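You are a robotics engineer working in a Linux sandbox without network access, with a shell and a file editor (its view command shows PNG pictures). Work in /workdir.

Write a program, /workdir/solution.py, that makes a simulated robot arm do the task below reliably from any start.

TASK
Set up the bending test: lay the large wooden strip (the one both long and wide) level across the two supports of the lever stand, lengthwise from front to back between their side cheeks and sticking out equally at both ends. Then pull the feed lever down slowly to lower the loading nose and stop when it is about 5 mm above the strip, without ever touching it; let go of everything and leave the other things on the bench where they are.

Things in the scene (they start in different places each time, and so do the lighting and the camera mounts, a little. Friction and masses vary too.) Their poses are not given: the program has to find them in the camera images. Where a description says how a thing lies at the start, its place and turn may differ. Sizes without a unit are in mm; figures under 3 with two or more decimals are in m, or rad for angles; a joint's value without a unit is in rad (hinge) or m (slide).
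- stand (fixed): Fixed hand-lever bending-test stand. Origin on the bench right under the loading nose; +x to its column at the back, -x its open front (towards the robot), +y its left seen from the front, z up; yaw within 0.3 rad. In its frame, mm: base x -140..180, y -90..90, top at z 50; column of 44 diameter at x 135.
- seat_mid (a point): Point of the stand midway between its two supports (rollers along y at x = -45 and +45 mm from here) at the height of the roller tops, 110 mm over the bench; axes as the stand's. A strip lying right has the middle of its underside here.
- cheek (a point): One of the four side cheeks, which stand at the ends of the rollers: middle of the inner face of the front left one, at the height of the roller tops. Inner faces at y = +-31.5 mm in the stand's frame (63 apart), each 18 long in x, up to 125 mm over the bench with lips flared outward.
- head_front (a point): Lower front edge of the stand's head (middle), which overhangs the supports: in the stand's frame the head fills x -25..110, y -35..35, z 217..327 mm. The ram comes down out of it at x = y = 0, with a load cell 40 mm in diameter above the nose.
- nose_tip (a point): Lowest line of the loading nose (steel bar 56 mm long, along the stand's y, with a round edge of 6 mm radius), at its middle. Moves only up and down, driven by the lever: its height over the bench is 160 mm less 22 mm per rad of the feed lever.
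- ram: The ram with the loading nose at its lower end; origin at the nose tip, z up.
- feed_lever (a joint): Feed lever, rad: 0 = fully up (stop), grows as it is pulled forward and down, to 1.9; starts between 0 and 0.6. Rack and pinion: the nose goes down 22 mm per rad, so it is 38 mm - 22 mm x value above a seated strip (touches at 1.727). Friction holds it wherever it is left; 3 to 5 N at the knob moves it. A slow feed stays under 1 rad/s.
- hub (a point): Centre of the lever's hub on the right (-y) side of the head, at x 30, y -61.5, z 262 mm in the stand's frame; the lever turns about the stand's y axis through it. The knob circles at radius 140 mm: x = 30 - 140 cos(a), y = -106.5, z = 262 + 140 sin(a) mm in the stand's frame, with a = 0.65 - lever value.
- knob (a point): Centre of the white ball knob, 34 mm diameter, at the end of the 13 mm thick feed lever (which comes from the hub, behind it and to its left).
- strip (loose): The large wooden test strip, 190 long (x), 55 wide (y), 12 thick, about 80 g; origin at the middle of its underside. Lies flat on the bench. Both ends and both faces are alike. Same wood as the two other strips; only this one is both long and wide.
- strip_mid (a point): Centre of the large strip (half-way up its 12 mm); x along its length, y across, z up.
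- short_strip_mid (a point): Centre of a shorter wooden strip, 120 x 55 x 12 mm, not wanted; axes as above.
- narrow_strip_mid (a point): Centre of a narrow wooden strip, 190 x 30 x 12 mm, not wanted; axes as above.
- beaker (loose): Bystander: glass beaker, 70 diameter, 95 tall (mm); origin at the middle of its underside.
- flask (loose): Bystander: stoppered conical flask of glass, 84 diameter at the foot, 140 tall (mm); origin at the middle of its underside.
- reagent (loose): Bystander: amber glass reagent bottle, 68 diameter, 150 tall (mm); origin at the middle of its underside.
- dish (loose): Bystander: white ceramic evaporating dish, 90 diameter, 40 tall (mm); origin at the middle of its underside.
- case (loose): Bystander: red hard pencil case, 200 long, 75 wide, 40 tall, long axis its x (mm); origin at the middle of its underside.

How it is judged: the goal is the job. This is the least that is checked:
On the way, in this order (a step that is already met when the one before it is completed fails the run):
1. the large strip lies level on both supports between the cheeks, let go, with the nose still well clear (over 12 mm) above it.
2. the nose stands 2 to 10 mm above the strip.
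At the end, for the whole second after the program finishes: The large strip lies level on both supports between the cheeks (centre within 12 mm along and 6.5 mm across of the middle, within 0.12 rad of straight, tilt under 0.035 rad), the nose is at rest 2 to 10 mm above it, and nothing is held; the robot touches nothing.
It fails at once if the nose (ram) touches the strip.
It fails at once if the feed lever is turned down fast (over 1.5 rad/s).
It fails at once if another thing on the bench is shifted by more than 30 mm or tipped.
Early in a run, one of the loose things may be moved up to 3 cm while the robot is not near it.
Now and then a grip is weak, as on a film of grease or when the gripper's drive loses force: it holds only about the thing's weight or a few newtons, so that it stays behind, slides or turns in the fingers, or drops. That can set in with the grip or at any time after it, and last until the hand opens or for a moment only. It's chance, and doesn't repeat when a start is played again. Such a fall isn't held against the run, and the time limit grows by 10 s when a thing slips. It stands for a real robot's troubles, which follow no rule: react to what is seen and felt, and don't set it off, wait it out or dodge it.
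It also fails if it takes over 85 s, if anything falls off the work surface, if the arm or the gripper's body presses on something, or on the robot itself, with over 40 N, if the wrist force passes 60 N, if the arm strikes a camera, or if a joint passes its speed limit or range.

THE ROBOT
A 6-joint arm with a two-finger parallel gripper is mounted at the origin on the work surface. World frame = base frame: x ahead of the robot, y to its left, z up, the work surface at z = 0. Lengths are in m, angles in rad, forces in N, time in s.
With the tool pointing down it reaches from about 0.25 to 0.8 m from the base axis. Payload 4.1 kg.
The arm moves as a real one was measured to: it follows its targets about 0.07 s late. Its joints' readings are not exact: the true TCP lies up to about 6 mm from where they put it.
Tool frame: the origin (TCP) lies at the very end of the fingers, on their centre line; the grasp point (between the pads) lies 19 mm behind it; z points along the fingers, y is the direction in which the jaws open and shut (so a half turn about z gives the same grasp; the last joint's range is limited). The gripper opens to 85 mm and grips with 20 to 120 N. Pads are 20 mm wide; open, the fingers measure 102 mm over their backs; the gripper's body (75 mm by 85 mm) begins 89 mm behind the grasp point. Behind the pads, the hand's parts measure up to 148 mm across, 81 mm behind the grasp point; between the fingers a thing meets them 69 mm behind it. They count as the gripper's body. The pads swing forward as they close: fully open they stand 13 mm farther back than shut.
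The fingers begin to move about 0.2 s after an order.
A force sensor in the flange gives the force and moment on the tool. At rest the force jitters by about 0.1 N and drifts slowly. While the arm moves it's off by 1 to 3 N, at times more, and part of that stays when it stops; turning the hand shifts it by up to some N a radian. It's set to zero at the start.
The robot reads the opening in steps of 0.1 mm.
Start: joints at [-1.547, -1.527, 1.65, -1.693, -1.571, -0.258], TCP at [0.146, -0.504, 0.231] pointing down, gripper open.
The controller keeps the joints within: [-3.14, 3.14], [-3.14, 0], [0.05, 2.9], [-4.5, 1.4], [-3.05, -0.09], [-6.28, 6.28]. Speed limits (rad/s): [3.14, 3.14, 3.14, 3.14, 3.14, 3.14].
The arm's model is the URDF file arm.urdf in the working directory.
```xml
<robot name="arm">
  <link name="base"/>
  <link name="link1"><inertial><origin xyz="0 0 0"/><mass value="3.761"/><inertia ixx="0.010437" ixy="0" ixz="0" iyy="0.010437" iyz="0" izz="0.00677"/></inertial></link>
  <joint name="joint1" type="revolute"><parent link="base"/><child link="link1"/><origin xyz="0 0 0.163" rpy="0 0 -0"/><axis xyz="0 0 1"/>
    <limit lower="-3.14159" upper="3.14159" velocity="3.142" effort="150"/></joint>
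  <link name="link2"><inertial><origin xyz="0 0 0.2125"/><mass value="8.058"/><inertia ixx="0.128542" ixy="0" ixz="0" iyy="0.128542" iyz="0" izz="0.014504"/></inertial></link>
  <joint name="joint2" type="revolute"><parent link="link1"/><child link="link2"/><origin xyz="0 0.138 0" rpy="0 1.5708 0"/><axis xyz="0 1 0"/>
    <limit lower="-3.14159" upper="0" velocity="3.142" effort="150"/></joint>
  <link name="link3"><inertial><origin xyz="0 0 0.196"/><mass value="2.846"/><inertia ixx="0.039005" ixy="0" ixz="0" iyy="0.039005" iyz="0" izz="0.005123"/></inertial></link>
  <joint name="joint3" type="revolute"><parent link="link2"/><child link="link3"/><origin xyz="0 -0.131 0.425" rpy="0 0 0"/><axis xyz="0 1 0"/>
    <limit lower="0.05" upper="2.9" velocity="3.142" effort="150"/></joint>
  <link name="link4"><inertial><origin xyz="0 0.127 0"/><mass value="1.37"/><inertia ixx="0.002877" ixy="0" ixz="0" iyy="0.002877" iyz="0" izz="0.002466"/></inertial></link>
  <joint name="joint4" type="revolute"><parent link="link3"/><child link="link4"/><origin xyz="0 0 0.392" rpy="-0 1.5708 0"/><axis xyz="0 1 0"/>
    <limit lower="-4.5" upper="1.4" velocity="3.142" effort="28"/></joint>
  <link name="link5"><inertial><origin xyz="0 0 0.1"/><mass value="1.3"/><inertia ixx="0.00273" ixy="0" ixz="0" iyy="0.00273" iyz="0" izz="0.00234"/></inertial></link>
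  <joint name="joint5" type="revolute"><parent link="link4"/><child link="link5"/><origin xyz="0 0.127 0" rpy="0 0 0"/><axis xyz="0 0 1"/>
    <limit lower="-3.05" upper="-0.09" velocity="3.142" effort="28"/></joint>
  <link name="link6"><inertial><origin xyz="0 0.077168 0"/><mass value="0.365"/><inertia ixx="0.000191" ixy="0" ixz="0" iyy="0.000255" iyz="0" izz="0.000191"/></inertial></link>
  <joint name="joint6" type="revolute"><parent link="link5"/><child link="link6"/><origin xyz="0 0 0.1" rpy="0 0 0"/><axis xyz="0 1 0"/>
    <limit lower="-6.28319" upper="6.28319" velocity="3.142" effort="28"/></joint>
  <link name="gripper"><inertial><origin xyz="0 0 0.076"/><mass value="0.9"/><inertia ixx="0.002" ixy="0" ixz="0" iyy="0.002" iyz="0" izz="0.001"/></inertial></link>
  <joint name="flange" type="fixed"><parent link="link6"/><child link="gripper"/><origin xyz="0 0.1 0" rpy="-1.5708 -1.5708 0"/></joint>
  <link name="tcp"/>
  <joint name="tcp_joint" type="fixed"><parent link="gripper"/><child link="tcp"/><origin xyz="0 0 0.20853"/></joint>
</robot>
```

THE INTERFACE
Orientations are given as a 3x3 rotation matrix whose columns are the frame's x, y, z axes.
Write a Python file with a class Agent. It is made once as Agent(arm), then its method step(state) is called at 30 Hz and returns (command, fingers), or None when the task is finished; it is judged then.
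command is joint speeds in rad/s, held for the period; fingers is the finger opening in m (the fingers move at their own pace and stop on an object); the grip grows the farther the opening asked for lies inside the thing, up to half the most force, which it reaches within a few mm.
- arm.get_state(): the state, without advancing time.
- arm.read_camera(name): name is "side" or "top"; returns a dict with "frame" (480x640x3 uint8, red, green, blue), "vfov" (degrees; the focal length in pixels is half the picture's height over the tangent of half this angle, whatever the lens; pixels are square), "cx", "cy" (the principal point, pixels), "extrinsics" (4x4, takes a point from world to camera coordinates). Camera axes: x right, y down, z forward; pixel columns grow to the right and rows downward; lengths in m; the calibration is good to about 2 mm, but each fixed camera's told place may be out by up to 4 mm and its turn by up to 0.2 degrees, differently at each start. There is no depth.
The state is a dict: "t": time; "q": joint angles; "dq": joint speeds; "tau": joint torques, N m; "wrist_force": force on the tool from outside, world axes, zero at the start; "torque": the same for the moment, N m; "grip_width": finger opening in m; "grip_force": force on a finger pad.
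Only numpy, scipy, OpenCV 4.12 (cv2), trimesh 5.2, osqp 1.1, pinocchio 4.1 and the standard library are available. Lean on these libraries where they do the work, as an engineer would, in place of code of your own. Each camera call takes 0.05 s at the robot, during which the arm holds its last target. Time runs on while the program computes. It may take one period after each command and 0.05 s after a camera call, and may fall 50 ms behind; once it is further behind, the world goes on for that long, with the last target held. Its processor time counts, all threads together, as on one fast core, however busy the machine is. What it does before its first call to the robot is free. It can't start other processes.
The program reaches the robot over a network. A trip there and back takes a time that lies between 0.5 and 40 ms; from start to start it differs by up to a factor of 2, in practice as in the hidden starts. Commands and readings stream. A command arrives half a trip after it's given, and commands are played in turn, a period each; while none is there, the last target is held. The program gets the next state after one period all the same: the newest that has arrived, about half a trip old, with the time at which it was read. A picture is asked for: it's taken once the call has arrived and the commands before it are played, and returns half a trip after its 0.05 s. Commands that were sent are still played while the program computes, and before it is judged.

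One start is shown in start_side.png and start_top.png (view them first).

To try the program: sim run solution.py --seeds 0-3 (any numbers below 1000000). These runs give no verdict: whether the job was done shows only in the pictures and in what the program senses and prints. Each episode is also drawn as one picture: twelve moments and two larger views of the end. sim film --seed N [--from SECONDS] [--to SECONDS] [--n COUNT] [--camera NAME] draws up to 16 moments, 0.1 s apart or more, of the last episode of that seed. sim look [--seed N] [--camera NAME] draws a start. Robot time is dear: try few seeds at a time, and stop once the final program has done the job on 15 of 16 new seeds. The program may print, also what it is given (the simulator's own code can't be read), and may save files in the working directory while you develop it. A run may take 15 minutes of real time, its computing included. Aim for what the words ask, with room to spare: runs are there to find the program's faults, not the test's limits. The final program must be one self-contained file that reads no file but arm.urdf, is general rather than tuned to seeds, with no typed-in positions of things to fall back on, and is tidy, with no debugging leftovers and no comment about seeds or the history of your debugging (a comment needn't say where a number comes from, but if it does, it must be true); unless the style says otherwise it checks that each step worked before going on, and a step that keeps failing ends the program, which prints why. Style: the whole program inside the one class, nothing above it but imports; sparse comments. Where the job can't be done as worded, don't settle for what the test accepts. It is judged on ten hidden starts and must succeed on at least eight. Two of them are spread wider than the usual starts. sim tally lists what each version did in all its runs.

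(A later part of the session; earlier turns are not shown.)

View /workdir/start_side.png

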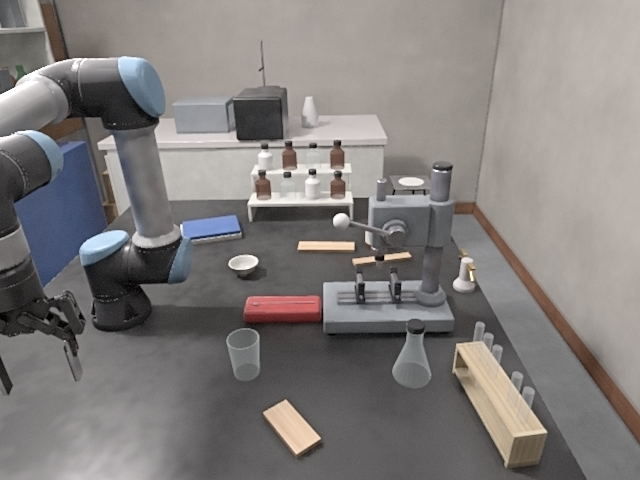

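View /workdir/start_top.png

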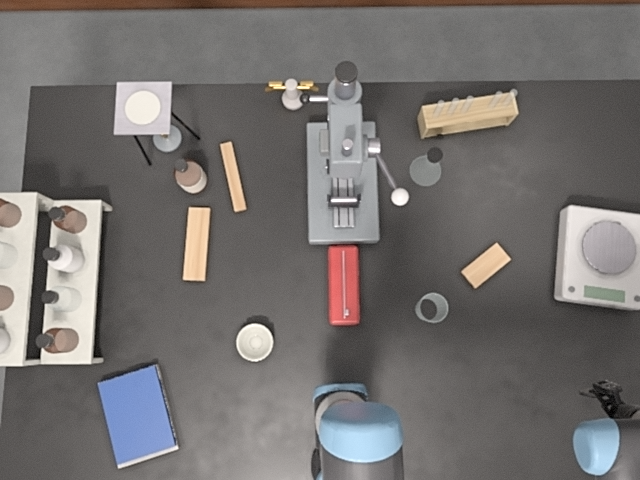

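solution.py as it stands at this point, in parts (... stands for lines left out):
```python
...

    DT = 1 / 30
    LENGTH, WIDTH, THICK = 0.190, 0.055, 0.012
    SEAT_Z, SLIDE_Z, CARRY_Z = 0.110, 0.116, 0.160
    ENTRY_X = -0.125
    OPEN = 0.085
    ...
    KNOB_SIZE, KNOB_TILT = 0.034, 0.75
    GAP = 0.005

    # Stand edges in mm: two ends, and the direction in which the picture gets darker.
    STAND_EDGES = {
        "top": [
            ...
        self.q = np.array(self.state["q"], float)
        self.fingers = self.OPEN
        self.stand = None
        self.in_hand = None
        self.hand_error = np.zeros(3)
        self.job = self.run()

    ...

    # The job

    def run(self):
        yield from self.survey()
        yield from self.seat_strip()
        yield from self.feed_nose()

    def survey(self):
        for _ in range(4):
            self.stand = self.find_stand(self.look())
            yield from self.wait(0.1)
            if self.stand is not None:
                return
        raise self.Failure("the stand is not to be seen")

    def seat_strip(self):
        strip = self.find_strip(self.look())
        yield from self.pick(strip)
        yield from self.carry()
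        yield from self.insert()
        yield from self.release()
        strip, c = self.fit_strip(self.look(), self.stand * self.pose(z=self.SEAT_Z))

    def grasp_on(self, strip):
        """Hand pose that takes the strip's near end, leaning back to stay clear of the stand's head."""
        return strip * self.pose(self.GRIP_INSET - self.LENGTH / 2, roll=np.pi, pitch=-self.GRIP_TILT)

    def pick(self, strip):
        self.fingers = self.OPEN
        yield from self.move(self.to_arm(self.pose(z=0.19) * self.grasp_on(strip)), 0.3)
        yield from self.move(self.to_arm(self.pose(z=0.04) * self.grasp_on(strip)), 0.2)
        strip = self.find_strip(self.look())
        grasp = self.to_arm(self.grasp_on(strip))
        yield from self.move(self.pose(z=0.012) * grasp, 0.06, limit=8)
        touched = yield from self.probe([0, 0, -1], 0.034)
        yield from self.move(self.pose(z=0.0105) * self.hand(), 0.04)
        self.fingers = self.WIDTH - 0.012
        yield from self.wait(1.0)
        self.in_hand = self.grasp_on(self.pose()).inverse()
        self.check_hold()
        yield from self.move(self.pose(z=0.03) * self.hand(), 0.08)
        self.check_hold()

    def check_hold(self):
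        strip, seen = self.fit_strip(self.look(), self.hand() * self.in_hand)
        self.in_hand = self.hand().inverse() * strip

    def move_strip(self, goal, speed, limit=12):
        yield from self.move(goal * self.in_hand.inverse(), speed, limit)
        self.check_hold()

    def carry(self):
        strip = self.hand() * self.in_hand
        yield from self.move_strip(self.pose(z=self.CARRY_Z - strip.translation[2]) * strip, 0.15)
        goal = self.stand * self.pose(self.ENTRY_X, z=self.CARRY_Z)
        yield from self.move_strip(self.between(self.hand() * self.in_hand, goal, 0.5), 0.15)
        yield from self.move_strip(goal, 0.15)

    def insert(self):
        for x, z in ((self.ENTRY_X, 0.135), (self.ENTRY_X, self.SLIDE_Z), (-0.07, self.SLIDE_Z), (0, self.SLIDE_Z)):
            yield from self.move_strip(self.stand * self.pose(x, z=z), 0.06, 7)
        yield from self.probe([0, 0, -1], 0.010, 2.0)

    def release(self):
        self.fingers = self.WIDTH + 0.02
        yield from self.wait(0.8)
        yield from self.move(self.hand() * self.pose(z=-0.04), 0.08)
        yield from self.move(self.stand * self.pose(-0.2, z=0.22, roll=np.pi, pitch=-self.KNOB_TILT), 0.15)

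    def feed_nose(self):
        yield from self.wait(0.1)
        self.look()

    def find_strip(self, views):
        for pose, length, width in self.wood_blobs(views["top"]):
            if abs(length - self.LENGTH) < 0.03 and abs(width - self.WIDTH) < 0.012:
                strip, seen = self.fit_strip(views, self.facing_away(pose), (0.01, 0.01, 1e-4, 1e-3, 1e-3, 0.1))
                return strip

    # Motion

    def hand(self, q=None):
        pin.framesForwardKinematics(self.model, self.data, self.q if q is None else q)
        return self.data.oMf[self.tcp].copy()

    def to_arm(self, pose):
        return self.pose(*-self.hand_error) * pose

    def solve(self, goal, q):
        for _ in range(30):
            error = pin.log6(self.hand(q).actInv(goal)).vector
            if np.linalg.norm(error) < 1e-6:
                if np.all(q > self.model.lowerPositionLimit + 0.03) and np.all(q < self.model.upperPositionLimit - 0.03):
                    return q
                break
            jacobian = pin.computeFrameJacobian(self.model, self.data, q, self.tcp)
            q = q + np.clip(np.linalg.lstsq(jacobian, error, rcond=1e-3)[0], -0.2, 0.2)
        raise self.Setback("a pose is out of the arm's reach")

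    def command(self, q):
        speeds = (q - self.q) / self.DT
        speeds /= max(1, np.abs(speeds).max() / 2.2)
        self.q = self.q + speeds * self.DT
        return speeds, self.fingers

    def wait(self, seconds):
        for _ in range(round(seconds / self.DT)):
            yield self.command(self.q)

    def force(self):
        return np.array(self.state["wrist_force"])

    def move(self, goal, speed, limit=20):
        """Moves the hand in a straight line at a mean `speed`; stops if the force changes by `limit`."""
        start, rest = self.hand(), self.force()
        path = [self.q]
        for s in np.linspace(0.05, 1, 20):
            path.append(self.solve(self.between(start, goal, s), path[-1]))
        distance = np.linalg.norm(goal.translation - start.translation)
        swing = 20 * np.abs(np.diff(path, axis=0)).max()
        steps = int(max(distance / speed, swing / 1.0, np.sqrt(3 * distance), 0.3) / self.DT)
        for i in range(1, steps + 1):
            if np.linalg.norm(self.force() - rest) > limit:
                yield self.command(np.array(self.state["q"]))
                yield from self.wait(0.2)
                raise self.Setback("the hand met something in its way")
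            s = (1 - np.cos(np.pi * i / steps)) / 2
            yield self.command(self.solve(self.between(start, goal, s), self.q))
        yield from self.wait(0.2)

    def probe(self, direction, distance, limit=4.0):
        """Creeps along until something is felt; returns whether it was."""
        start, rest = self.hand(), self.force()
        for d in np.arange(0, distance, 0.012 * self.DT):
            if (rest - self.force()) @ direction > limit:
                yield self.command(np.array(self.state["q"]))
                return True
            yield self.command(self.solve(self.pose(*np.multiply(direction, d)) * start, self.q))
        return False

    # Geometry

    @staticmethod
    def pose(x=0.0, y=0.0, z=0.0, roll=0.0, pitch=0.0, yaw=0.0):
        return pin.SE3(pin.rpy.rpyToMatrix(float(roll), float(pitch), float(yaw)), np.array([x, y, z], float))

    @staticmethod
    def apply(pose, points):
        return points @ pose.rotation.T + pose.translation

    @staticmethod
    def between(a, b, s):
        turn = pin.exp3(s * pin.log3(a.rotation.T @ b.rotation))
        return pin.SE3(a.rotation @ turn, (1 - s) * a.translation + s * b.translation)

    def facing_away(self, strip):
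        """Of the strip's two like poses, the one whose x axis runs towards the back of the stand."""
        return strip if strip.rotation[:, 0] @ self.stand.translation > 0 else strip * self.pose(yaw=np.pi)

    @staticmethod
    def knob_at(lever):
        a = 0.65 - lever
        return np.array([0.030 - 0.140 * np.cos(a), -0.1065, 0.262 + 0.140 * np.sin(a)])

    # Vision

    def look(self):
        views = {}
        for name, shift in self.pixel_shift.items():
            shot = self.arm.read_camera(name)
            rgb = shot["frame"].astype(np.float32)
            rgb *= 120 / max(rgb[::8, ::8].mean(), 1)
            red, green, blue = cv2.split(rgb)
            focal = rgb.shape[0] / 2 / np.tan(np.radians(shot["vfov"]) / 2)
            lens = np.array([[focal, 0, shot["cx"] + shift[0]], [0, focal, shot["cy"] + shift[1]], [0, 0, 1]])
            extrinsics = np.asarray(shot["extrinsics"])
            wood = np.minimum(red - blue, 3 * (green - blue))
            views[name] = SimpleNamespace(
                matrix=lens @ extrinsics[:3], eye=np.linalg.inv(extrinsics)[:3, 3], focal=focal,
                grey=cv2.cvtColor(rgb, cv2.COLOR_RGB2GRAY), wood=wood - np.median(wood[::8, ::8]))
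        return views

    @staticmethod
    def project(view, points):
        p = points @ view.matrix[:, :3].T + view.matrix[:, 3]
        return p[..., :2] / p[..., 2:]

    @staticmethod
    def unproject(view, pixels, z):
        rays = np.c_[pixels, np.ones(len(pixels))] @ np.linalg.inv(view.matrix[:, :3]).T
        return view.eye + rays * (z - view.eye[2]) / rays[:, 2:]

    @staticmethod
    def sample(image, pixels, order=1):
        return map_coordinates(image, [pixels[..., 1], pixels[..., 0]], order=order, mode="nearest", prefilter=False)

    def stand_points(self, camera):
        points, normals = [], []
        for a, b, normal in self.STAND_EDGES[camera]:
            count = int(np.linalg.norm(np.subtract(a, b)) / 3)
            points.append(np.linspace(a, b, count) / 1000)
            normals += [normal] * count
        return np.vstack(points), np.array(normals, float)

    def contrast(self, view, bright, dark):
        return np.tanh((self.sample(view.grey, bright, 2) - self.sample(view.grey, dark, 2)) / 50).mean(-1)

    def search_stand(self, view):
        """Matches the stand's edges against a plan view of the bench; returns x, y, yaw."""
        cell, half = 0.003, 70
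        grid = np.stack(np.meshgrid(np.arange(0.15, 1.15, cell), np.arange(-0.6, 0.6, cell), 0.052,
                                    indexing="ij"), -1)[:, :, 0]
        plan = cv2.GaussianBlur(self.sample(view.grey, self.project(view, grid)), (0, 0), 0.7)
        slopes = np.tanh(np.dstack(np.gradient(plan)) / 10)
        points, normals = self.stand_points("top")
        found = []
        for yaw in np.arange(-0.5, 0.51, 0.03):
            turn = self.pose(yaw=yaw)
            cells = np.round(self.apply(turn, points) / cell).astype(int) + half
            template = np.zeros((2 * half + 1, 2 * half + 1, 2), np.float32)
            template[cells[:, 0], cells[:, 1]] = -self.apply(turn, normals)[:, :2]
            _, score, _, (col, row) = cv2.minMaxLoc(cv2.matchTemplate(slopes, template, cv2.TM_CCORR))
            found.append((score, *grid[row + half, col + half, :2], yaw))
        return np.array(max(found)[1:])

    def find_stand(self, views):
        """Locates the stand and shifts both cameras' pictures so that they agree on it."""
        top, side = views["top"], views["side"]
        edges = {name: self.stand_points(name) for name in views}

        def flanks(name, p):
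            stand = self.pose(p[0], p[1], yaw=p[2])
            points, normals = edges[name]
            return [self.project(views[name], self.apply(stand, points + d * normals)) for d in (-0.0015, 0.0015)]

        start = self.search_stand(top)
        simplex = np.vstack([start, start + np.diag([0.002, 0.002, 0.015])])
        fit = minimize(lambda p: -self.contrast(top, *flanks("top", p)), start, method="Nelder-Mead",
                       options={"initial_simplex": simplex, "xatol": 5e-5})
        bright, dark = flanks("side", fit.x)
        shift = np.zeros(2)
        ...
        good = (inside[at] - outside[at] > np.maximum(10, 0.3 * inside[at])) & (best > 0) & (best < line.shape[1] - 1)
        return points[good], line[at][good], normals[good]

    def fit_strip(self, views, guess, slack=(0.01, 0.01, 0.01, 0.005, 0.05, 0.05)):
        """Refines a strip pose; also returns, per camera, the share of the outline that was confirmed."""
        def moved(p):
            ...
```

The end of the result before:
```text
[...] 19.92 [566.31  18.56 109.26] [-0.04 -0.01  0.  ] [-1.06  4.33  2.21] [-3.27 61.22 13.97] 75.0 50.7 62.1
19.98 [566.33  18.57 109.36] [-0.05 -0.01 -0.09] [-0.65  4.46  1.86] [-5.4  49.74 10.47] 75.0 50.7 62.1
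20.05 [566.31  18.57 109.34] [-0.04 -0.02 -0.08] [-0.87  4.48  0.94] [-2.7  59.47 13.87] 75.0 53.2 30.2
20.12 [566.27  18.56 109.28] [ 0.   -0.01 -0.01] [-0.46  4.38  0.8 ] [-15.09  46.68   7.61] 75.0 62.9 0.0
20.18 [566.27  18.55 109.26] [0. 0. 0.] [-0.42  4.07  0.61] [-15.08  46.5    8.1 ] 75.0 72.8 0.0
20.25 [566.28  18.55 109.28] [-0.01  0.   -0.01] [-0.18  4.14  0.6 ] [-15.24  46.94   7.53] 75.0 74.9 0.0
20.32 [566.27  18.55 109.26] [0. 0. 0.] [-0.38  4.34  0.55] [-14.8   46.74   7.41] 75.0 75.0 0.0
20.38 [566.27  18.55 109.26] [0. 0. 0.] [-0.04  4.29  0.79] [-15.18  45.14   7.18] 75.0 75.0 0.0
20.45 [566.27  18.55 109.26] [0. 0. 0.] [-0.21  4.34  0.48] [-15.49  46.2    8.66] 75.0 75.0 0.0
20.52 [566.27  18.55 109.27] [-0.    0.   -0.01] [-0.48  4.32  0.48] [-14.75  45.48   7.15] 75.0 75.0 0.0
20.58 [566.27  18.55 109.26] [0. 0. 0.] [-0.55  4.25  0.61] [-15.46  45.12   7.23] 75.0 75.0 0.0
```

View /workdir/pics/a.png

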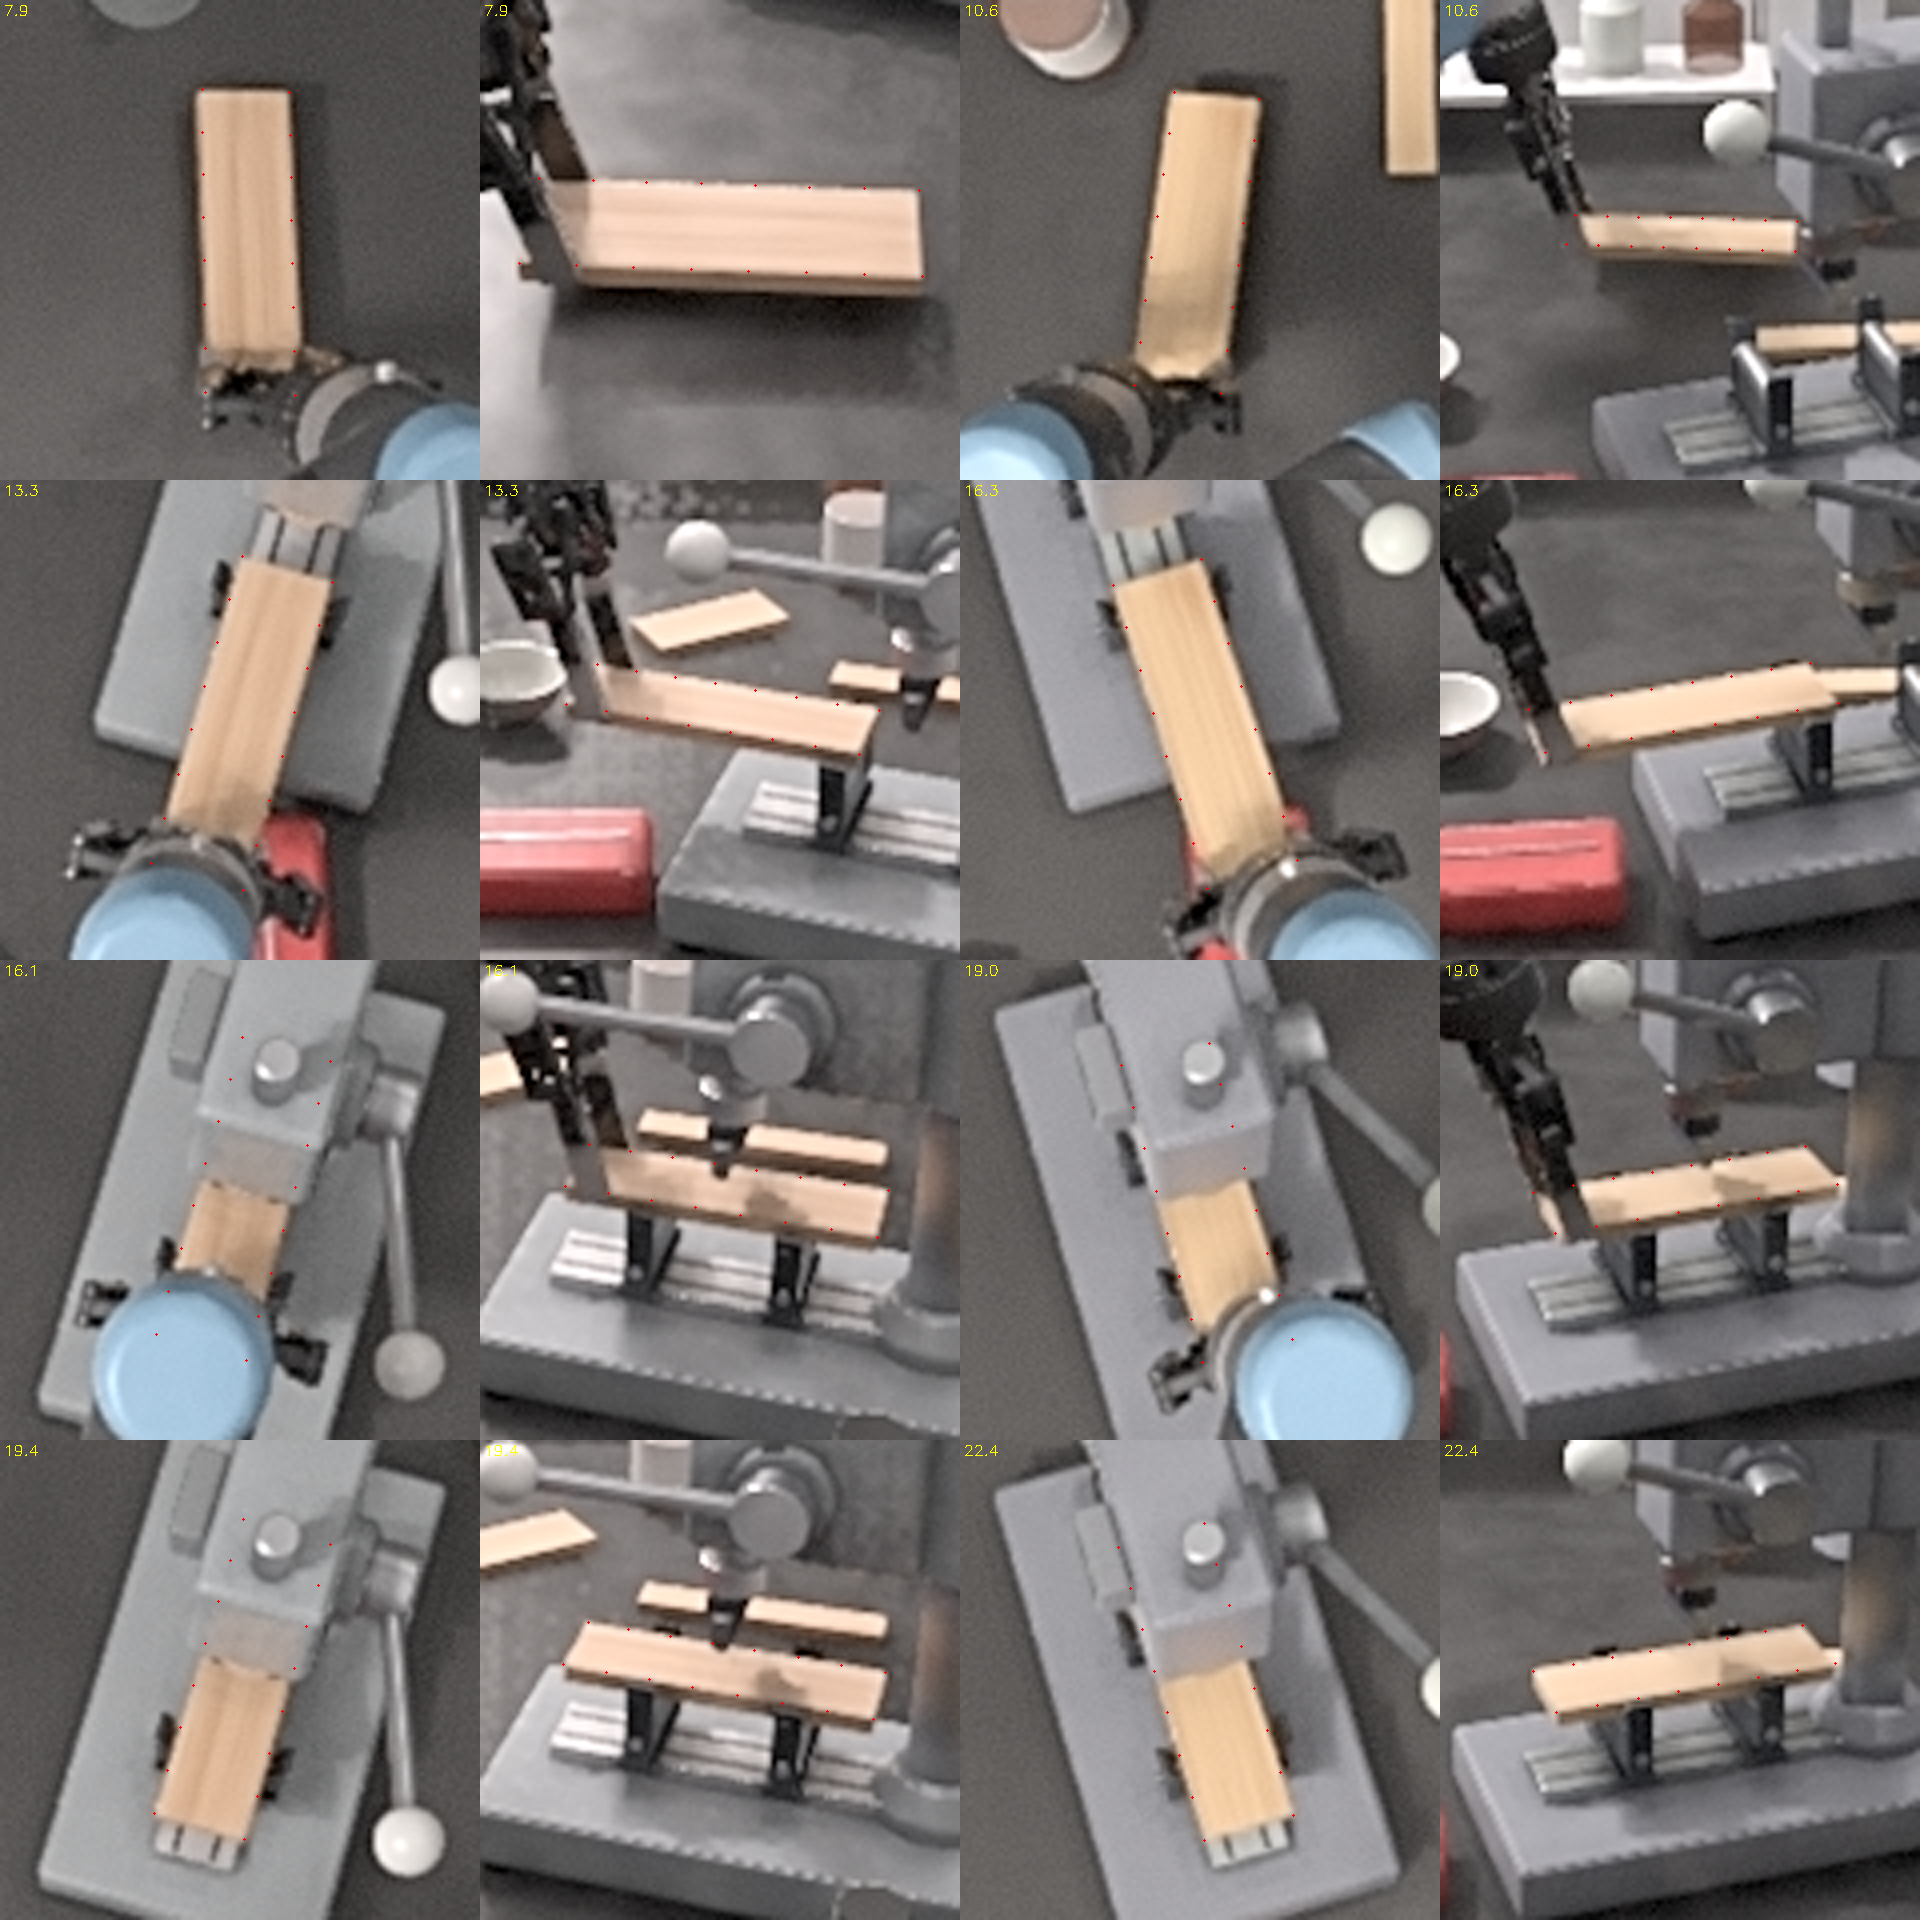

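```bash
cd /workdir; python - <<'E'
s=open('solution.py').read()
def swap(a,b,new):
    global s
    i=s.index(a); j=s.index(b,i) if b else len(s); s=s[:i]+new+s[j:]
swap('    SEAT_Z, SLIDE_Z','    # Stand edges','''    SEAT_Z, SLIDE_Z, CARRY_Z, TRAVEL_Z = 0.110, 0.1125, 0.160, 0.190
    OPEN, STRIP_GRIP, KNOB_OPEN, KNOB_GRIP = 0.085, 0.043, 0.062, 0.027
    GRIP_INSET, GRIP_HEIGHT, GRIP_TILT = 0.018, 0.003, 0.28
    TOUCH_Z = -0.010  # TCP height at which the open, tilted fingers meet the bench
    KNOB_SIZE, KNOB_TILT, PAD_DEPTH = 0.034, 0.75, 0.019
    LEVER_GOAL, LEVER_SPEED = (38 - 5) / 22, 0.28

''')
s=s.replace('''        self.in_hand = None
''','''        self.other_wood = []
        self.bench_spot = None
        self.in_hand = None
''')
swap('    # The job','    # Motion','''    # The job

    def run(self):
        strip = yield from self.survey()
        yield from self.seat_strip(strip)
        yield from self.feed_nose()
        if not self.is_seated(self.find_strip(self.look())):
            raise self.Failure("the strip is no longer seated")
        self.say("Done.")

    def survey(self):
        for _ in range(5):
            if self.stand is None:
                self.stand = self.find_stand(self.look())
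            if self.stand is not None:
                blobs = sorted(self.wood_blobs(self.look()["top"]), key=self.size_mismatch)
                if blobs and self.size_mismatch(blobs[0]) < 1:
                    self.other_wood = blobs[1:]
                    self.bench_spot = blobs[0].pose
                    return blobs[0].pose
            yield from self.wait(0.3)
        raise self.Failure(f"the {'stand' if self.stand is None else 'large strip'} is not to be seen")

    def seat_strip(self, strip):
        for _ in range(5):
            try:
                if strip is None:
                    raise self.Setback("the strip is not to be seen")
                yield from self.pick(strip)
                if not self.is_between_cheeks(self.held()):
                    yield from self.carry()
                yield from self.slide_in()
            except self.Setback as why:
                self.say(f"Setback: {why}")
                yield from self.put_down()
            yield from self.let_go()
            strip = self.find_strip(self.look())
            if self.is_seated(strip):
                x, y = self.stand.actInv(strip).translation[:2] * 1000
                self.say(f"Strip seated, {x:+.1f} mm along and {y:+.1f} mm across from the middle.")
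                return
        raise self.Failure("the strip could not be seated")

    def is_between_cheeks(self, strip):
        local = self.stand.actInv(strip)
        to_roller = (-0.045 - local.translation[0]) / max(local.rotation[0, 0], 0.1)
        _, y, z = self.apply(local, np.array([to_roller, 0, 0]))
        return abs(to_roller) < self.LENGTH / 2 and abs(y) < 0.007 and abs(z - self.SEAT_Z) < 0.007

    def is_seated(self, strip):
        if strip is None:
            return False
        local = (self.stand * self.pose(z=self.SEAT_Z)).actInv(strip)
        errors = np.r_[local.translation, pin.rpy.matrixToRpy(local.rotation)]
        return np.all(np.abs(errors) < [0.006, 0.0055, 0.004, 0.1, 0.035, 0.08])

    # Handling the strip

    def grasp_on(self, strip):
        """Hand pose that takes the strip's near end, leaning back to stay clear of the stand's head."""
        return strip * self.pose(self.GRIP_INSET - self.LENGTH / 2, z=self.GRIP_HEIGHT,
                                 roll=np.pi, pitch=-self.GRIP_TILT)

    def held(self):
        return self.hand() * self.in_hand

    def has_strip(self):
        return self.STRIP_GRIP + 0.003 < self.state["grip_width"] < self.WIDTH + 0.005

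    def grip_is_weak(self):
        return self.state["grip_force"] < 12

    def pick(self, strip):
        self.fingers = self.OPEN
        hover = self.to_arm(self.pose(z=0.035) * self.grasp_on(strip))
        yield from self.move(self.raised(hover, self.TRAVEL_Z), 0.3)
        yield from self.move(hover, 0.15, 12)
        before, strip = strip, self.find_strip(self.look())
        if strip is None or np.linalg.norm(self.grasp_on(strip).actInv(self.grasp_on(before)).translation) > 0.07:
            raise self.Setback("the strip is not where it was")
        grasp = self.to_arm(self.grasp_on(strip))
        yield from self.move(self.pose(z=0.018) * grasp, 0.06, 8)
        if strip.translation[2] < 0.002:
            self.bench_spot = strip
            yield from self.move(self.pose(z=0.004) * grasp, 0.03, 8)
            touch = yield from self.probe_down(0.030, 3.0)
            if touch is None or touch - self.TOUCH_Z > 0.008:
                raise self.Setback("the fingers did not reach the bench beside the strip")
            self.hand_error[2] = self.TOUCH_Z - touch
            yield from self.move(self.to_arm(self.grasp_on(strip)), 0.04, 30)
        else:
            yield from self.move(grasp, 0.015, 6)
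        yield from self.close_on(self.WIDTH, self.STRIP_GRIP)
        if not self.has_strip():
            raise self.Setback("the fingers missed the strip")
        self.in_hand = self.hand().actInv(strip)
        self.check_hold()

    def check_hold(self, droop=0.12):
        """Measures anew how the strip sits in the hand."""
        strip = self.find_held_strip(self.look()) if self.has_strip() else None
        if strip is None:
            raise self.Setback("the strip has left the fingers")
        turned = np.linalg.norm(pin.log3(self.held().actInv(strip).rotation))
        self.in_hand = self.hand().actInv(strip)
        if turned > droop:
            raise self.Setback("the strip has turned in the fingers")

    def move_strip(self, goal, speed, droop=0.12, limit=10, until=None):
        arrived = yield from self.move(goal * self.in_hand.inverse(), speed, limit,
                                       until or (lambda: not self.has_strip()))
        self.check_hold(droop)
        if not arrived:
            raise self.Setback("the grip gave way")

    def clear_of_supports(self, strip):
        """The strip's pose, drawn back if need be until its far end is in front of the supports."""
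        x, y, _ = self.apply(self.stand.actInv(strip), np.array([self.LENGTH / 2, 0, 0]))
        back = max(x + 0.07, 0) if abs(y) < 0.09 else 0
        return self.pose(*(-back * self.stand.rotation[:, 0])) * strip

    def carry(self):
        """Brings the strip in front of the stand, its far end just above the front cheeks."""
        def go(goal, speed):
            yield from self.move_strip(goal, speed, until=self.grip_is_weak)

        if not self.clear_of_supports(self.held()).isApprox(self.held()):
            yield from go(self.pose(z=0.003) * self.held(), 0.03)
            yield from go(self.clear_of_supports(self.held()), 0.08)
        yield from go(self.pose(z=0.035) * self.held(), 0.08)
        yield from go(self.raised(self.held(), self.CARRY_Z), 0.16)
        side = self.stand.actInv(self.held()).translation[1]
        if abs(side) > 0.17:
            yield from go(self.stand * self.pose(-0.132, np.copysign(0.16, side), self.CARRY_Z), 0.16)
        yield from go(self.stand * self.pose(-0.132, z=self.CARRY_Z), 0.14)
        error = self.grasp_on(self.held()).translation - self.hand().translation
        across = self.stand.rotation[:2, 1]
        self.hand_error[:2] = across * (across @ error[:2])
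        yield from self.move_strip(self.stand * self.pose(-0.120, z=0.132), 0.06, droop=0.35, limit=7)

    def slide_in(self):
        """Lowers the strip between the front cheeks and passes it under the nose, just above the rollers."""
        start = min(self.stand.actInv(self.held()).translation[0], 0)
        for x in [start] + [x for x in (-0.068, 0) if x > start]:
            yield from self.move_strip(self.stand * self.pose(x, z=self.SLIDE_Z), 0.045, droop=0.35, limit=7)
        yield from self.probe_down(0.004, 1.5)

    def put_down(self):
        """Lays a strip that still hangs in the fingers back on the bench, unless the rollers can bear it."""
        if self.in_hand is None or not self.has_strip():
            return
        try:
            self.check_hold(np.pi)
            if self.is_between_cheeks(self.held()) and self.stand.actInv(self.held()).translation[0] > -0.04:
                return
            yield from self.move_strip(self.pose(z=0.003) * self.clear_of_supports(self.held()), 0.08, np.pi)
            home = self.to_arm(self.grasp_on(self.bench_spot))
            way = home.translation - self.hand().translation
            forward = self.bench_spot.rotation[:, 0]
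            lead = min(0.05, 0.3 * np.linalg.norm(way[:2]))
            above = self.raised(self.pose(*(lead * forward)) * home, self.hand().translation[2])
            yield from self.move_strip(above * self.in_hand, 0.14, np.pi)
            # A steeply hanging strip would jam on its tip, so the hand first swings back about it.
            arm = self.LENGTH - self.GRIP_INSET
            height = min(above.translation[2] - home.translation[2], arm)
            if height > 0.7 * arm:
                home = self.pose(*((lead + np.sqrt(arm ** 2 - height ** 2) - 0.72 * arm) * forward)) * home
                yield from self.move(self.pose(z=0.7 * arm) * home, 0.08, 12)
            yield from self.move(self.pose(z=0.008) * home, 0.08, 12)
        except self.Setback as why:
            self.say(f"While putting the strip down: {why}")

    def let_go(self):
        """Opens the hand and takes it out of the cameras' way."""
        self.in_hand = None
        self.fingers = max(self.fingers, self.WIDTH + 0.02)
        yield from self.wait(0.6)
        yield from self.move(self.hand() * self.pose(z=-0.035), 0.08, 30)
        yield from self.move(self.raised(self.hand(), self.TRAVEL_Z - 0.02), 0.2)
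        x, y, _ = self.hand().translation
        yield from self.move(self.pose(yaw=np.arctan2(y, x))
                             * self.pose(0.40, z=0.21, roll=np.pi, pitch=-self.GRIP_TILT), 0.2)

    # Working the lever

    def feed_nose(self):
        for pulls_left in range(5, -1, -1):
            lever = self.find_lever(self.look())
            if lever is None:
                self.say("The knob is not to be seen.")
                yield from self.let_go()
            elif abs(lever - self.LEVER_GOAL) < 0.06:
                self.say(f"Nose {38 - 22 * lever:.1f} mm above the strip.")
                return
            elif pulls_left:
                try:
                    yield from self.take_knob(lever)
                    yield from self.turn_lever(lever)
                except self.Setback as why:
                    self.say(f"Setback: {why}")
                self.fingers = self.KNOB_OPEN
                yield from self.wait(0.6)
                yield from self.move(self.hand() * self.pose(z=-0.08), 0.08, 30)
        raise self.Failure("the lever could not be set")

    def grasp_on_knob(self, lever):
        knob = self.pose(*self.knob_at(lever), roll=np.pi, pitch=-self.KNOB_TILT)
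        return self.to_arm(self.stand * knob * self.pose(z=self.PAD_DEPTH))

    def take_knob(self, lever):
        self.fingers = self.KNOB_OPEN
        grasp = self.grasp_on_knob(lever)
        yield from self.move(grasp * self.pose(z=-0.08), 0.15)
        yield from self.move(grasp, 0.06, 7)
        yield from self.close_on(self.KNOB_SIZE, self.KNOB_GRIP)
        if self.grip_is_weak():
            raise self.Setback("the fingers have no hold on the knob")

    def turn_lever(self, start):
        """Leads the knob along its circle, giving way to forces across it."""
        offset = self.hand().translation - self.grasp_on_knob(start).translation
        rest, width = self.force(), self.state["grip_width"]
        steps = int(max(abs(self.LEVER_GOAL - start) / self.LEVER_SPEED, 1) / self.DT)
        for i in range(1, steps + 1):
            if self.grip_is_weak() or self.state["grip_width"] < width - 0.002:
                raise self.Setback("the knob slipped")
            lever = start + (self.LEVER_GOAL - start) * self.ease(i / steps)
            along = self.stand.rotation @ (self.knob_at(lever + 0.001) - self.knob_at(lever))
            along /= np.linalg.norm(along)
            force = self.force() - rest
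            if np.linalg.norm(force) > 30:
                raise self.Setback("the lever does not give")
            offset += self.give_way(force - along * (along @ force))
            yield self.command(self.solve(self.pose(*offset) * self.grasp_on_knob(lever), self.q))
        yield from self.wait(0.2)

''')
swap('    def move(self','    # Geometry','''    def give_way(self, force):
        """Displacement for one period that eases a force on the hand."""
        size = max(np.linalg.norm(force), 1e-9)
        return force / size * np.clip(size - 1.5, 0, 30) * 3e-4 * self.DT

    def move(self, goal, speed, limit=20, until=None):
        """Moves the hand in a straight line, guarded by a force limit; returns False if `until` cut it short."""
        start, rest = self.hand(), self.force()
        path = [self.q]
        for s in np.linspace(0.05, 1, 20):
            path.append(self.solve(self.between(start, goal, s), path[-1]))
        distance = np.linalg.norm(goal.translation - start.translation)
        joint_time = 20 * np.abs(np.diff(path, axis=0)).max()
        steps = int(max(distance / speed, joint_time, np.sqrt(3 * distance), 0.3) / self.DT)
        for i in range(1, steps + 1):
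            if np.linalg.norm(self.force() - rest) > limit:
                yield self.command(np.array(self.state["q"]))
                yield from self.wait(0.2)
                raise self.Setback("the hand met something in its way")
            if until and until():
                yield from self.wait(0.3)
                return False
            yield self.command(self.solve(self.between(start, goal, self.ease(i / steps)), self.q))
        yield from self.wait(0.2)
        return True

    def probe_down(self, depth, limit):
        """Creeps down; returns the TCP height at which something was felt, or None."""
        start, rest = self.hand(), self.force()
        for d in np.arange(0, depth, 0.009 * self.DT):
            if (self.force() - rest)[2] > limit:
                yield self.command(np.array(self.state["q"]))
                return self.hand().translation[2]
            yield self.command(self.solve(self.pose(z=-d) * start, self.q))
        return None

    def close_on(self, size, opening):
        """Closes the fingers, slowly at the end, while the hand gives way to what they meet."""
        rest = self.force()
        self.fingers = size + 0.010
        yield from self.wait(0.15)
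        for self.fingers in np.r_[np.linspace(self.fingers, opening, 20), [opening] * 14]:
            yield self.command(self.solve(self.pose(*self.give_way(self.force() - rest)) * self.hand(), self.q))

''')
s=s.replace('''        for self.fingers in np.r_[np.linspace(self.fingers, opening, 20), [opening] * 14]:
''','''        for width in np.r_[np.linspace(self.fingers, opening, 20), [opening] * 14]:
            self.fingers = float(width)
''')
swap('    def facing_away','    @staticmethod\n    def knob_at','''    @staticmethod
    def ease(s):
        return (1 - np.cos(np.pi * s)) / 2

    def raised(self, pose, z):
        return self.pose(z=max(z - pose.translation[2], 0)) * pose

''')
swap('    def fit_strip',None,'''    def fit_strip(self, views, guess, slack):
        """Refines a strip pose; also returns, per camera, the share of the outline that was confirmed.

        The last two unknowns are how far the bright face bleeds outward in each picture.
        """
        def moved(p):
            return guess * self.pose(*p[:6])

        def misses(p, edges):
            strip = moved(p)
            return [np.sum((self.project(view, self.apply(strip, points)) - pixels) * normals, 1) + bleed
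                    for view, bleed, (points, pixels, normals) in zip(views.values(), p[6:], edges)]

        def residuals(p, edges, scale):
            m = np.concatenate(misses(p, edges))
            return np.r_[np.sign(m) * scale * np.sqrt(np.log1p((m / scale) ** 2)), (p - prior) / spread]

        prior, spread = np.r_[np.zeros(6), 0.3, 0.3], np.r_[slack, 0.3, 0.3]
        change = prior
        for reach, scale in ((6, 1.5), (4, 0.8), (2.6, 0.5)):
            edges = [self.strip_edges(view, moved(change), reach) for view in views.values()]
            change = least_squares(residuals, change, x_scale=spread, max_nfev=12, args=(edges, scale)).x
        return moved(change), np.array([np.sum(np.abs(m) < 0.8) / 80 for m in misses(change, edges)])

    def best_strip(self, views, guesses, slack, tries):
        """Refines the guesses that cover the most wood; returns the best one confirmed, or None."""
        face = np.array([(x, y, self.THICK) for x in np.linspace(-0.088, 0.088, 12) for y in (-0.02, 0, 0.02)])
        points = np.array([self.apply(guess, face) for guess in guesses])
        cover = sum(np.clip(self.sample(view.wood, self.project(view, points)), 0, 35).mean(1)
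                    for view in views.values())
        fits = [self.fit_strip(views, guesses[i], slack) for i in np.argsort(-cover)[:tries]]
        strip, seen = max(fits, key=lambda fit: fit[1].sum())
        return strip if seen.sum() > 0.6 else None

    def find_held_strip(self, views):
        slack = (0.005, 0.01, 0.01, 0.005, 0.04, 0.04)
        strip, seen = self.fit_strip(views, self.held(), slack)
        if seen.min() > 0.15 and seen[1] > 0.5:
            return strip
        pivot = self.pose(self.GRIP_INSET - self.LENGTH / 2, z=self.THICK / 2)
        guesses = [self.held() * pivot * self.pose(pitch=pitch) * pivot.inverse() for pitch in np.arange(-10, 31) / 20]
        return self.best_strip(views, guesses, slack, 4)

    def find_strip(self, views):
        """Finds the loose strip: flat on the bench, on the supports, or wherever it has fallen."""
        blobs = [blob for blob in self.wood_blobs(views["top"]) if not self.is_other_wood(blob)]
        for blob in blobs:
            if self.size_mismatch(blob) < 1.5:
                strip, seen = self.fit_strip(views, blob.pose, (0.01, 0.01, 0.005, 0.005, 0.05, 0.1))
                _, pitch, yaw = pin.rpy.matrixToRpy(strip.rotation)
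                if seen[0] > 0.5 and abs(strip.translation[2]) < 0.007 and abs(pitch) < 0.05 and (
                        seen[1] > 0.3 or np.linalg.norm(strip.actInv(self.bench_spot).translation) < 0.05):
                    return self.pose(*strip.translation[:2], yaw=yaw)
        strip, seen = self.fit_strip(views, self.stand * self.pose(z=self.SEAT_Z),
                                     (0.02, 0.01, 0.005, 0.01, 0.03, 0.05))
        if seen.min() > 0.3 and self.ends_match(views["top"], strip):
            return strip
        guesses = []
        for blob in blobs:
            pixel = self.project(views["top"], blob.pose.translation[None] + [0, 0, self.THICK])
            for z in np.arange(0, 0.14, 0.008):
                centre = self.unproject(views["top"], pixel, z + self.THICK)[0] - [0, 0, self.THICK]
                for pitch in np.arange(-0.7, 0.71, 0.1):
                    hidden = max(self.LENGTH - blob.length * (1 - z / views["top"].eye[2]) / np.cos(pitch), 0)
                    pose = pin.SE3(blob.pose.rotation, centre) * self.pose(pitch=pitch)
                    if z > self.LENGTH / 2 * abs(np.sin(pitch)) - 0.012:
                        guesses += [pose * self.pose(x) for x in {-hidden / 2, 0, hidden / 2}]
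        return self.best_strip(views, guesses, (0.02, 0.01, 0.01, 0.1, 0.1, 0.1), 10) if guesses else None

    def ends_match(self, view, strip):
        """Whether the wood begins at the strip's near end."""
        points = np.array([[-self.LENGTH / 2 + d, 0, self.THICK] for d in (0.008, -0.010)])
        inside, outside = self.sample(view.wood, self.project(view, self.apply(strip, points)))
        return inside > 15 and outside < 0.5 * inside

    def wood_blobs(self, view):
        """Yields the pose and size of each wood-coloured patch, taken to lie flat on the bench."""
        count, labels, stats, _ = cv2.connectedComponentsWithStats((view.wood > 22).astype(np.uint8))
        for label in range(1, count):
            if stats[label, cv2.CC_STAT_AREA] > 250:
                pixels = np.argwhere(labels == label)
                wood = view.wood[tuple(pixels.T)]
                points = self.unproject(view, pixels[wood > 0.5 * np.median(wood), ::-1], self.THICK)
                centre, size, angle = cv2.minAreaRect((points[:, :2] * 1000).astype(np.float32))
                yaw = np.radians(angle + 90 * (size[0] < size[1]))
                pose = self.pose(*np.divide(centre, 1000), yaw=yaw)
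                if pose.rotation[:, 0] @ (pose.translation + self.stand.translation) < 0:
                    pose = pose * self.pose(yaw=np.pi)
                if np.linalg.norm(pose.translation) < 0.95:
                    yield SimpleNamespace(pose=pose, length=max(size) / 1000, width=min(size) / 1000)

    def size_mismatch(self, blob):
        """Under 1 for a patch the size of the large strip; colour blur adds about 4 mm."""
        return max(abs(blob.length - 0.004 - self.LENGTH) / 0.03, abs(blob.width - 0.004 - self.WIDTH) / 0.011)

    def is_other_wood(self, blob):
        return any(np.linalg.norm(blob.pose.translation - other.pose.translation) < 0.04
                   and blob.length < other.length + 0.02 and blob.width < other.width + 0.012
                   for other in self.other_wood)
''')
open('solution.py','w').write(s)
E
cat solution.py devtail.py > dev.py; time sim run dev.py --seeds 2-3,6 || sim run dev.py --seeds 2-3
```

```text
seed 2: ran (35.78 s, 0.47 s of it while the program computed)
  peaks (forces smoothed over 0.04 s; joint_speed as a share of its limit): {'wrist_N': 14.3, 'joint_speed': 0.5}
  printed:
    [ 5.4 s] fit [-137.1  358.    -4.7    0.2   13.    -2.2] d [-0.8  0.8 -4.7  0.2 13.  13.3] seen [86.2 70. ]
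    [10.7 s] fit [-135.5  362.6   -4.8    0.3   11.   -57.2] d [  1.6   4.5  -4.8   0.3  11.  -55.1] seen [81.2 52.5]
    [11.4 s] fit [-125.9  362.6   23.4   -0.4   22.3  -59.5] d [ 9.7  0.1 -6.8 -0.7 11.4 -2.3] seen [72.5 40. ]
    [11.4 s] fit [-127.3  364.6   17.     5.3  151.4  -23.9] d [10.   1.9 -1.8  5.  -9.6 33.3] seen [72.5 35. ]
    [11.4 s] fit [-124.7  363.9   18.8    1.7  103.   -37. ] d [11.9  1.2 -3.8  1.4 -8.  20.2] seen [75.  42.5]
    [11.4 s] fit [-127.9  365.8   12.7   11.6  231.9   -4.8] d [10.5  3.1 -2.3 11.2 20.9 52.4] seen [90.  22.5]
    [11.4 s] fit [-134.9  363.4   22.8   -0.6   40.4  -56.7] d [  1.    0.8  -3.5  -0.9 -20.6   0.5] seen [81.2 43.8]
    [12.7 s] fit [-135.8  362.5  165.4   -0.4   18.1  -64.4] d [ -0.8  -0.8   5.4   0.2 -22.3  -7.7] seen [83.8 41.2]
    [12.7 s] fit [-136.1  362.4  165.9    0.8   -2.4  -71.4] d [ -1.7  -0.9  -1.8   1.3  57.3 -14.7] seen [81.2 40. ]
    [12.7 s] fit [-135.8  362.5  165.6    0.     7.8  -68.1] d [ -1.2  -0.9   1.8   0.6  17.4 -11.4] seen [82.5 41.2]
    [12.7 s] fit [-136.2  362.4  166.1    2.   -16.   -75.8] d [ -1.8  -1.   -5.5   2.6  93.6 -19.2] seen [82.5 40. ]
    [12.7 s] fit [-135.8  362.5  165.4   -0.4   18.1  -64.4] d [ -0.8  -0.8   5.4   0.2 -22.3  -7.7] seen [83.8 41.2]
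    [14.3 s] fit [-131.5  157.2  164.3   -0.4    6.2    0.2] d [ 0.5 -2.8  4.3 -0.4  6.2  0.2] seen [81.2 30. ]
    [14.3 s] fit [-131.5  157.2  163.7   -0.2   -8.3   -1.2] d [ 0.3 -2.8 -0.1 -0.2 41.7 -1.2] seen [81.2 28.7]
    [14.3 s] fit [-131.6  157.3  163.4    0.2  -25.5   -3.7] d [ 0.2 -2.7 -4.3  0.2 74.5 -3.7] seen [81.2 28.7]
    [14.3 s] fit [-131.5  157.2  164.3   -0.4    6.2    0.2] d [ 0.5 -2.8  4.3 -0.4  6.2  0.2] seen [81.2 30. ]
    [14.3 s] fit [-131.6  157.4  163.     1.3  -60.3   -9.6] d [ 0.3 -2.6 -8.6  1.3 89.7 -9.6] seen [81.2 23.8]
    [15.8 s] fit [-132.1   -1.3  159.2    0.3  -22.    -1.6] d [ -0.1  -1.3  -0.8   0.3 -22.   -1.6] seen [78.8 77.5]
    [16.6 s] fit [-119.7    0.2  131.8   -0.     0.8   -2.3] d [ 0.3  0.2 -0.2 -0.   0.8 -2.3] seen [85.  78.8]
    [17.4 s] fit [-120.2   -0.1  112.5    0.2   -3.8   -0.1] d [-0.5 -0.1 -0.   0.2 -3.8 -0.1] seen [83.8 82.5]
    [18.8 s] fit [-62.5   0.  112.8   0.1   1.6  -1.8] d [ 5.5  0.   0.3  0.1  1.6 -1.8] seen [73.8 58.8]
    [20.5 s] fit [ -5.6  -0.  112.4  -0.1  -2.6  -7.8] d [-5.6 -0.  -0.1 -0.1 -2.6 -7.8] seen [27.5 62.5]
    [23.8 s] fit [ -5.8  -0.3 108.1   1.8  -4.5  -4.1] d [-5.8 -0.3 -1.9  1.8 -4.5 -4.1] seen [46.2 95. ]
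    [23.8 s] Strip seated, -5.8 mm along and -0.3 mm across from the middle.
    [34.2 s] Nose 5.1 mm above the strip.
    [34.2 s] fit [ -5.9  -0.6 108.1   1.7  -5.1  -7.6] d [-5.9 -0.6 -1.9  1.7 -5.1 -7.6] seen [43.8 81.2]
    [34.2 s] Done.
    data/r_644_1003.pkl
seed 3: ran (35.21 s, 0.27 s of it while the program computed)
  peaks (forces smoothed over 0.04 s; joint_speed as a share of its limit): {'wrist_N': 13.23, 'joint_speed': 0.47}
  printed:
    [ 3.2 s] fit [-110.9 -305.3    0.2    0.1    4.   456.2] d [ 0.1 -0.5  0.2  0.1  4.  -0.4] seen [100.   96.2]
    [ 8.5 s] fit [-109.1 -307.2    0.2    0.1    3.9  472.4] d [ 1.8 -1.9  0.2  0.1  3.9 16.2] seen [83.8 88.8]
    [ 9.2 s] fit [-110.2 -307.4   26.6    0.1   83.3  466.8] d [-1.2 -0.3 -8.6 -0.  79.5 -5.7] seen [81.2 73.8]
    [10.4 s] fit [-110.4 -306.7  159.6   -0.6   87.6  469.9] d [-0.2  0.8 -0.4 -0.7  4.3  3.1] seen [80.  62.5]
    [11.9 s] fit [-133.1 -157.5  159.2    0.    -9.    -2.8] d [-1.1  2.5 -0.8  0.  -9.  -2.8] seen [63.7 52.5]
    [13.3 s] fit [-131.2    0.9  159.1    0.    -6.8    7.5] d [ 0.8  0.9 -0.9  0.  -6.8  7.5] seen [77.5 53.8]
    [14.1 s] fit [-120.2   -0.1  132.     0.2    5.     0.4] d [-0.2 -0.1 -0.   0.2  5.   0.4] seen [75. 80.]
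    [14.8 s] fit [-120.4   -0.2  112.7    0.6   -2.5   -0.1] d [-0.2 -0.2  0.2  0.6 -2.5 -0.1] seen [76.2 83.8]
    [16.3 s] fit [-67.6   0.5 112.6   0.4   3.4   3.2] d [0.4 0.5 0.1 0.4 3.4 3.2] seen [61.3 86.2]
    [18.1 s] fit [ -0.5   0.8 112.    0.5   8.2  -1.7] d [-0.5  0.8 -0.5  0.5  8.2 -1.7] seen [33.8 86.2]
    [21.6 s] fit [ -0.8   0.8 107.2   1.6   5.7   3.2] d [-0.8  0.8 -2.8  1.6  5.7  3.2] seen [ 57.5 100. ]
    [21.6 s] Strip seated, -0.8 mm along and +0.8 mm across from the middle.
    [33.6 s] Nose 5.3 mm above the strip.
    [33.6 s] fit [ -0.8   0.9 107.3   0.8   9.1   4.5] d [-0.8  0.9 -2.7  0.8  9.1  4.5] seen [52.5 72.5]
    [33.6 s] Done.
    data/r_672_962.pkl
seed 6: ran (35.45 s, 0.22 s of it while the program computed)
  peaks (forces smoothed over 0.04 s; joint_speed as a share of its limit): {'wrist_N': 17.22, 'joint_speed': 0.5}
  printed:
    [ 5.8 s] fit [-181.9  378.1    0.1   -0.1    5.5  272.6] d [ 4.4  1.1  0.1 -0.1  5.5 -0.5] seen [97.5 72.5]
    [11.2 s] fit [-181.7  380.2    0.3   -0.2    0.2  250. ] d [  0.2   2.1   0.3  -0.2   0.2 -22.6] seen [80.  67.5]
    [12.0 s] fit [-182.4  379.3   34.5   -0.    15.2  251.2] d [-0.8 -0.9 -0.9  0.2 14.9  1.2] seen [78.8 83.8]
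    [13.1 s] fit [-181.6  381.9  152.2    1.7   13.8  244.2] d [ 0.8  2.7 -7.8  1.7 -1.4 -7.1] seen [80.  76.2]
    [14.7 s] fit [-132.3  158.   168.3   -0.1   -6.5    3.8] d [-0.3 -2.   8.3 -0.1 -6.5  3.8] seen [80. 75.]
    [16.1 s] fit [-131.    -0.7  160.5   -0.1   -5.3    1. ] d [ 1.  -0.7  0.5 -0.1 -5.3  1. ] seen [76.2 80. ]
    [17.0 s] fit [-120.     0.2  131.9   -0.    -1.    -2.7] d [-0.   0.2 -0.1 -0.  -1.  -2.7] seen [82.5 80. ]
    [17.7 s] fit [-119.8    0.1  112.5    0.1   -1.    -0.8] d [ 0.2  0.1 -0.   0.1 -1.  -0.8] seen [77.5 78.8]
    [19.2 s] fit [-67.7   0.3 112.5   0.1   5.4   4.5] d [ 0.3  0.3 -0.   0.1  5.4  4.5] seen [58.8 75. ]
    [21.0 s] fit [ -0.8   0.6 112.3   0.1   1.4  -0.6] d [-0.8  0.6 -0.2  0.1  1.4 -0.6] seen [27.5 72.5]
    [24.2 s] fit [ -0.5   0.4 111.    1.7   4.6  -0.6] d [-0.5  0.4  1.   1.7  4.6 -0.6] seen [48.8 91.2]
    [24.2 s] Strip seated, -0.5 mm along and +0.4 mm across from the middle.
    [33.9 s] Nose 4.9 mm above the strip.
    [33.9 s] fit [ -1.1   0.3 111.    1.9   3.4  -5. ] d [-1.1  0.3  1.   1.9  3.4 -5. ] seen [51.2 85. ]
    [33.9 s] Done.
    data/r_651_984.pkl
seed 2 drawn, picture: /workdir/pics/film_17_2.png
seed 3 drawn, picture: /workdir/pics/film_17_3.png
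seed 6 drawn, picture: /workdir/pics/film_17_6.png
3 run

real	0m41.499s
user	0m0.029s
sys	0m0.007s
```

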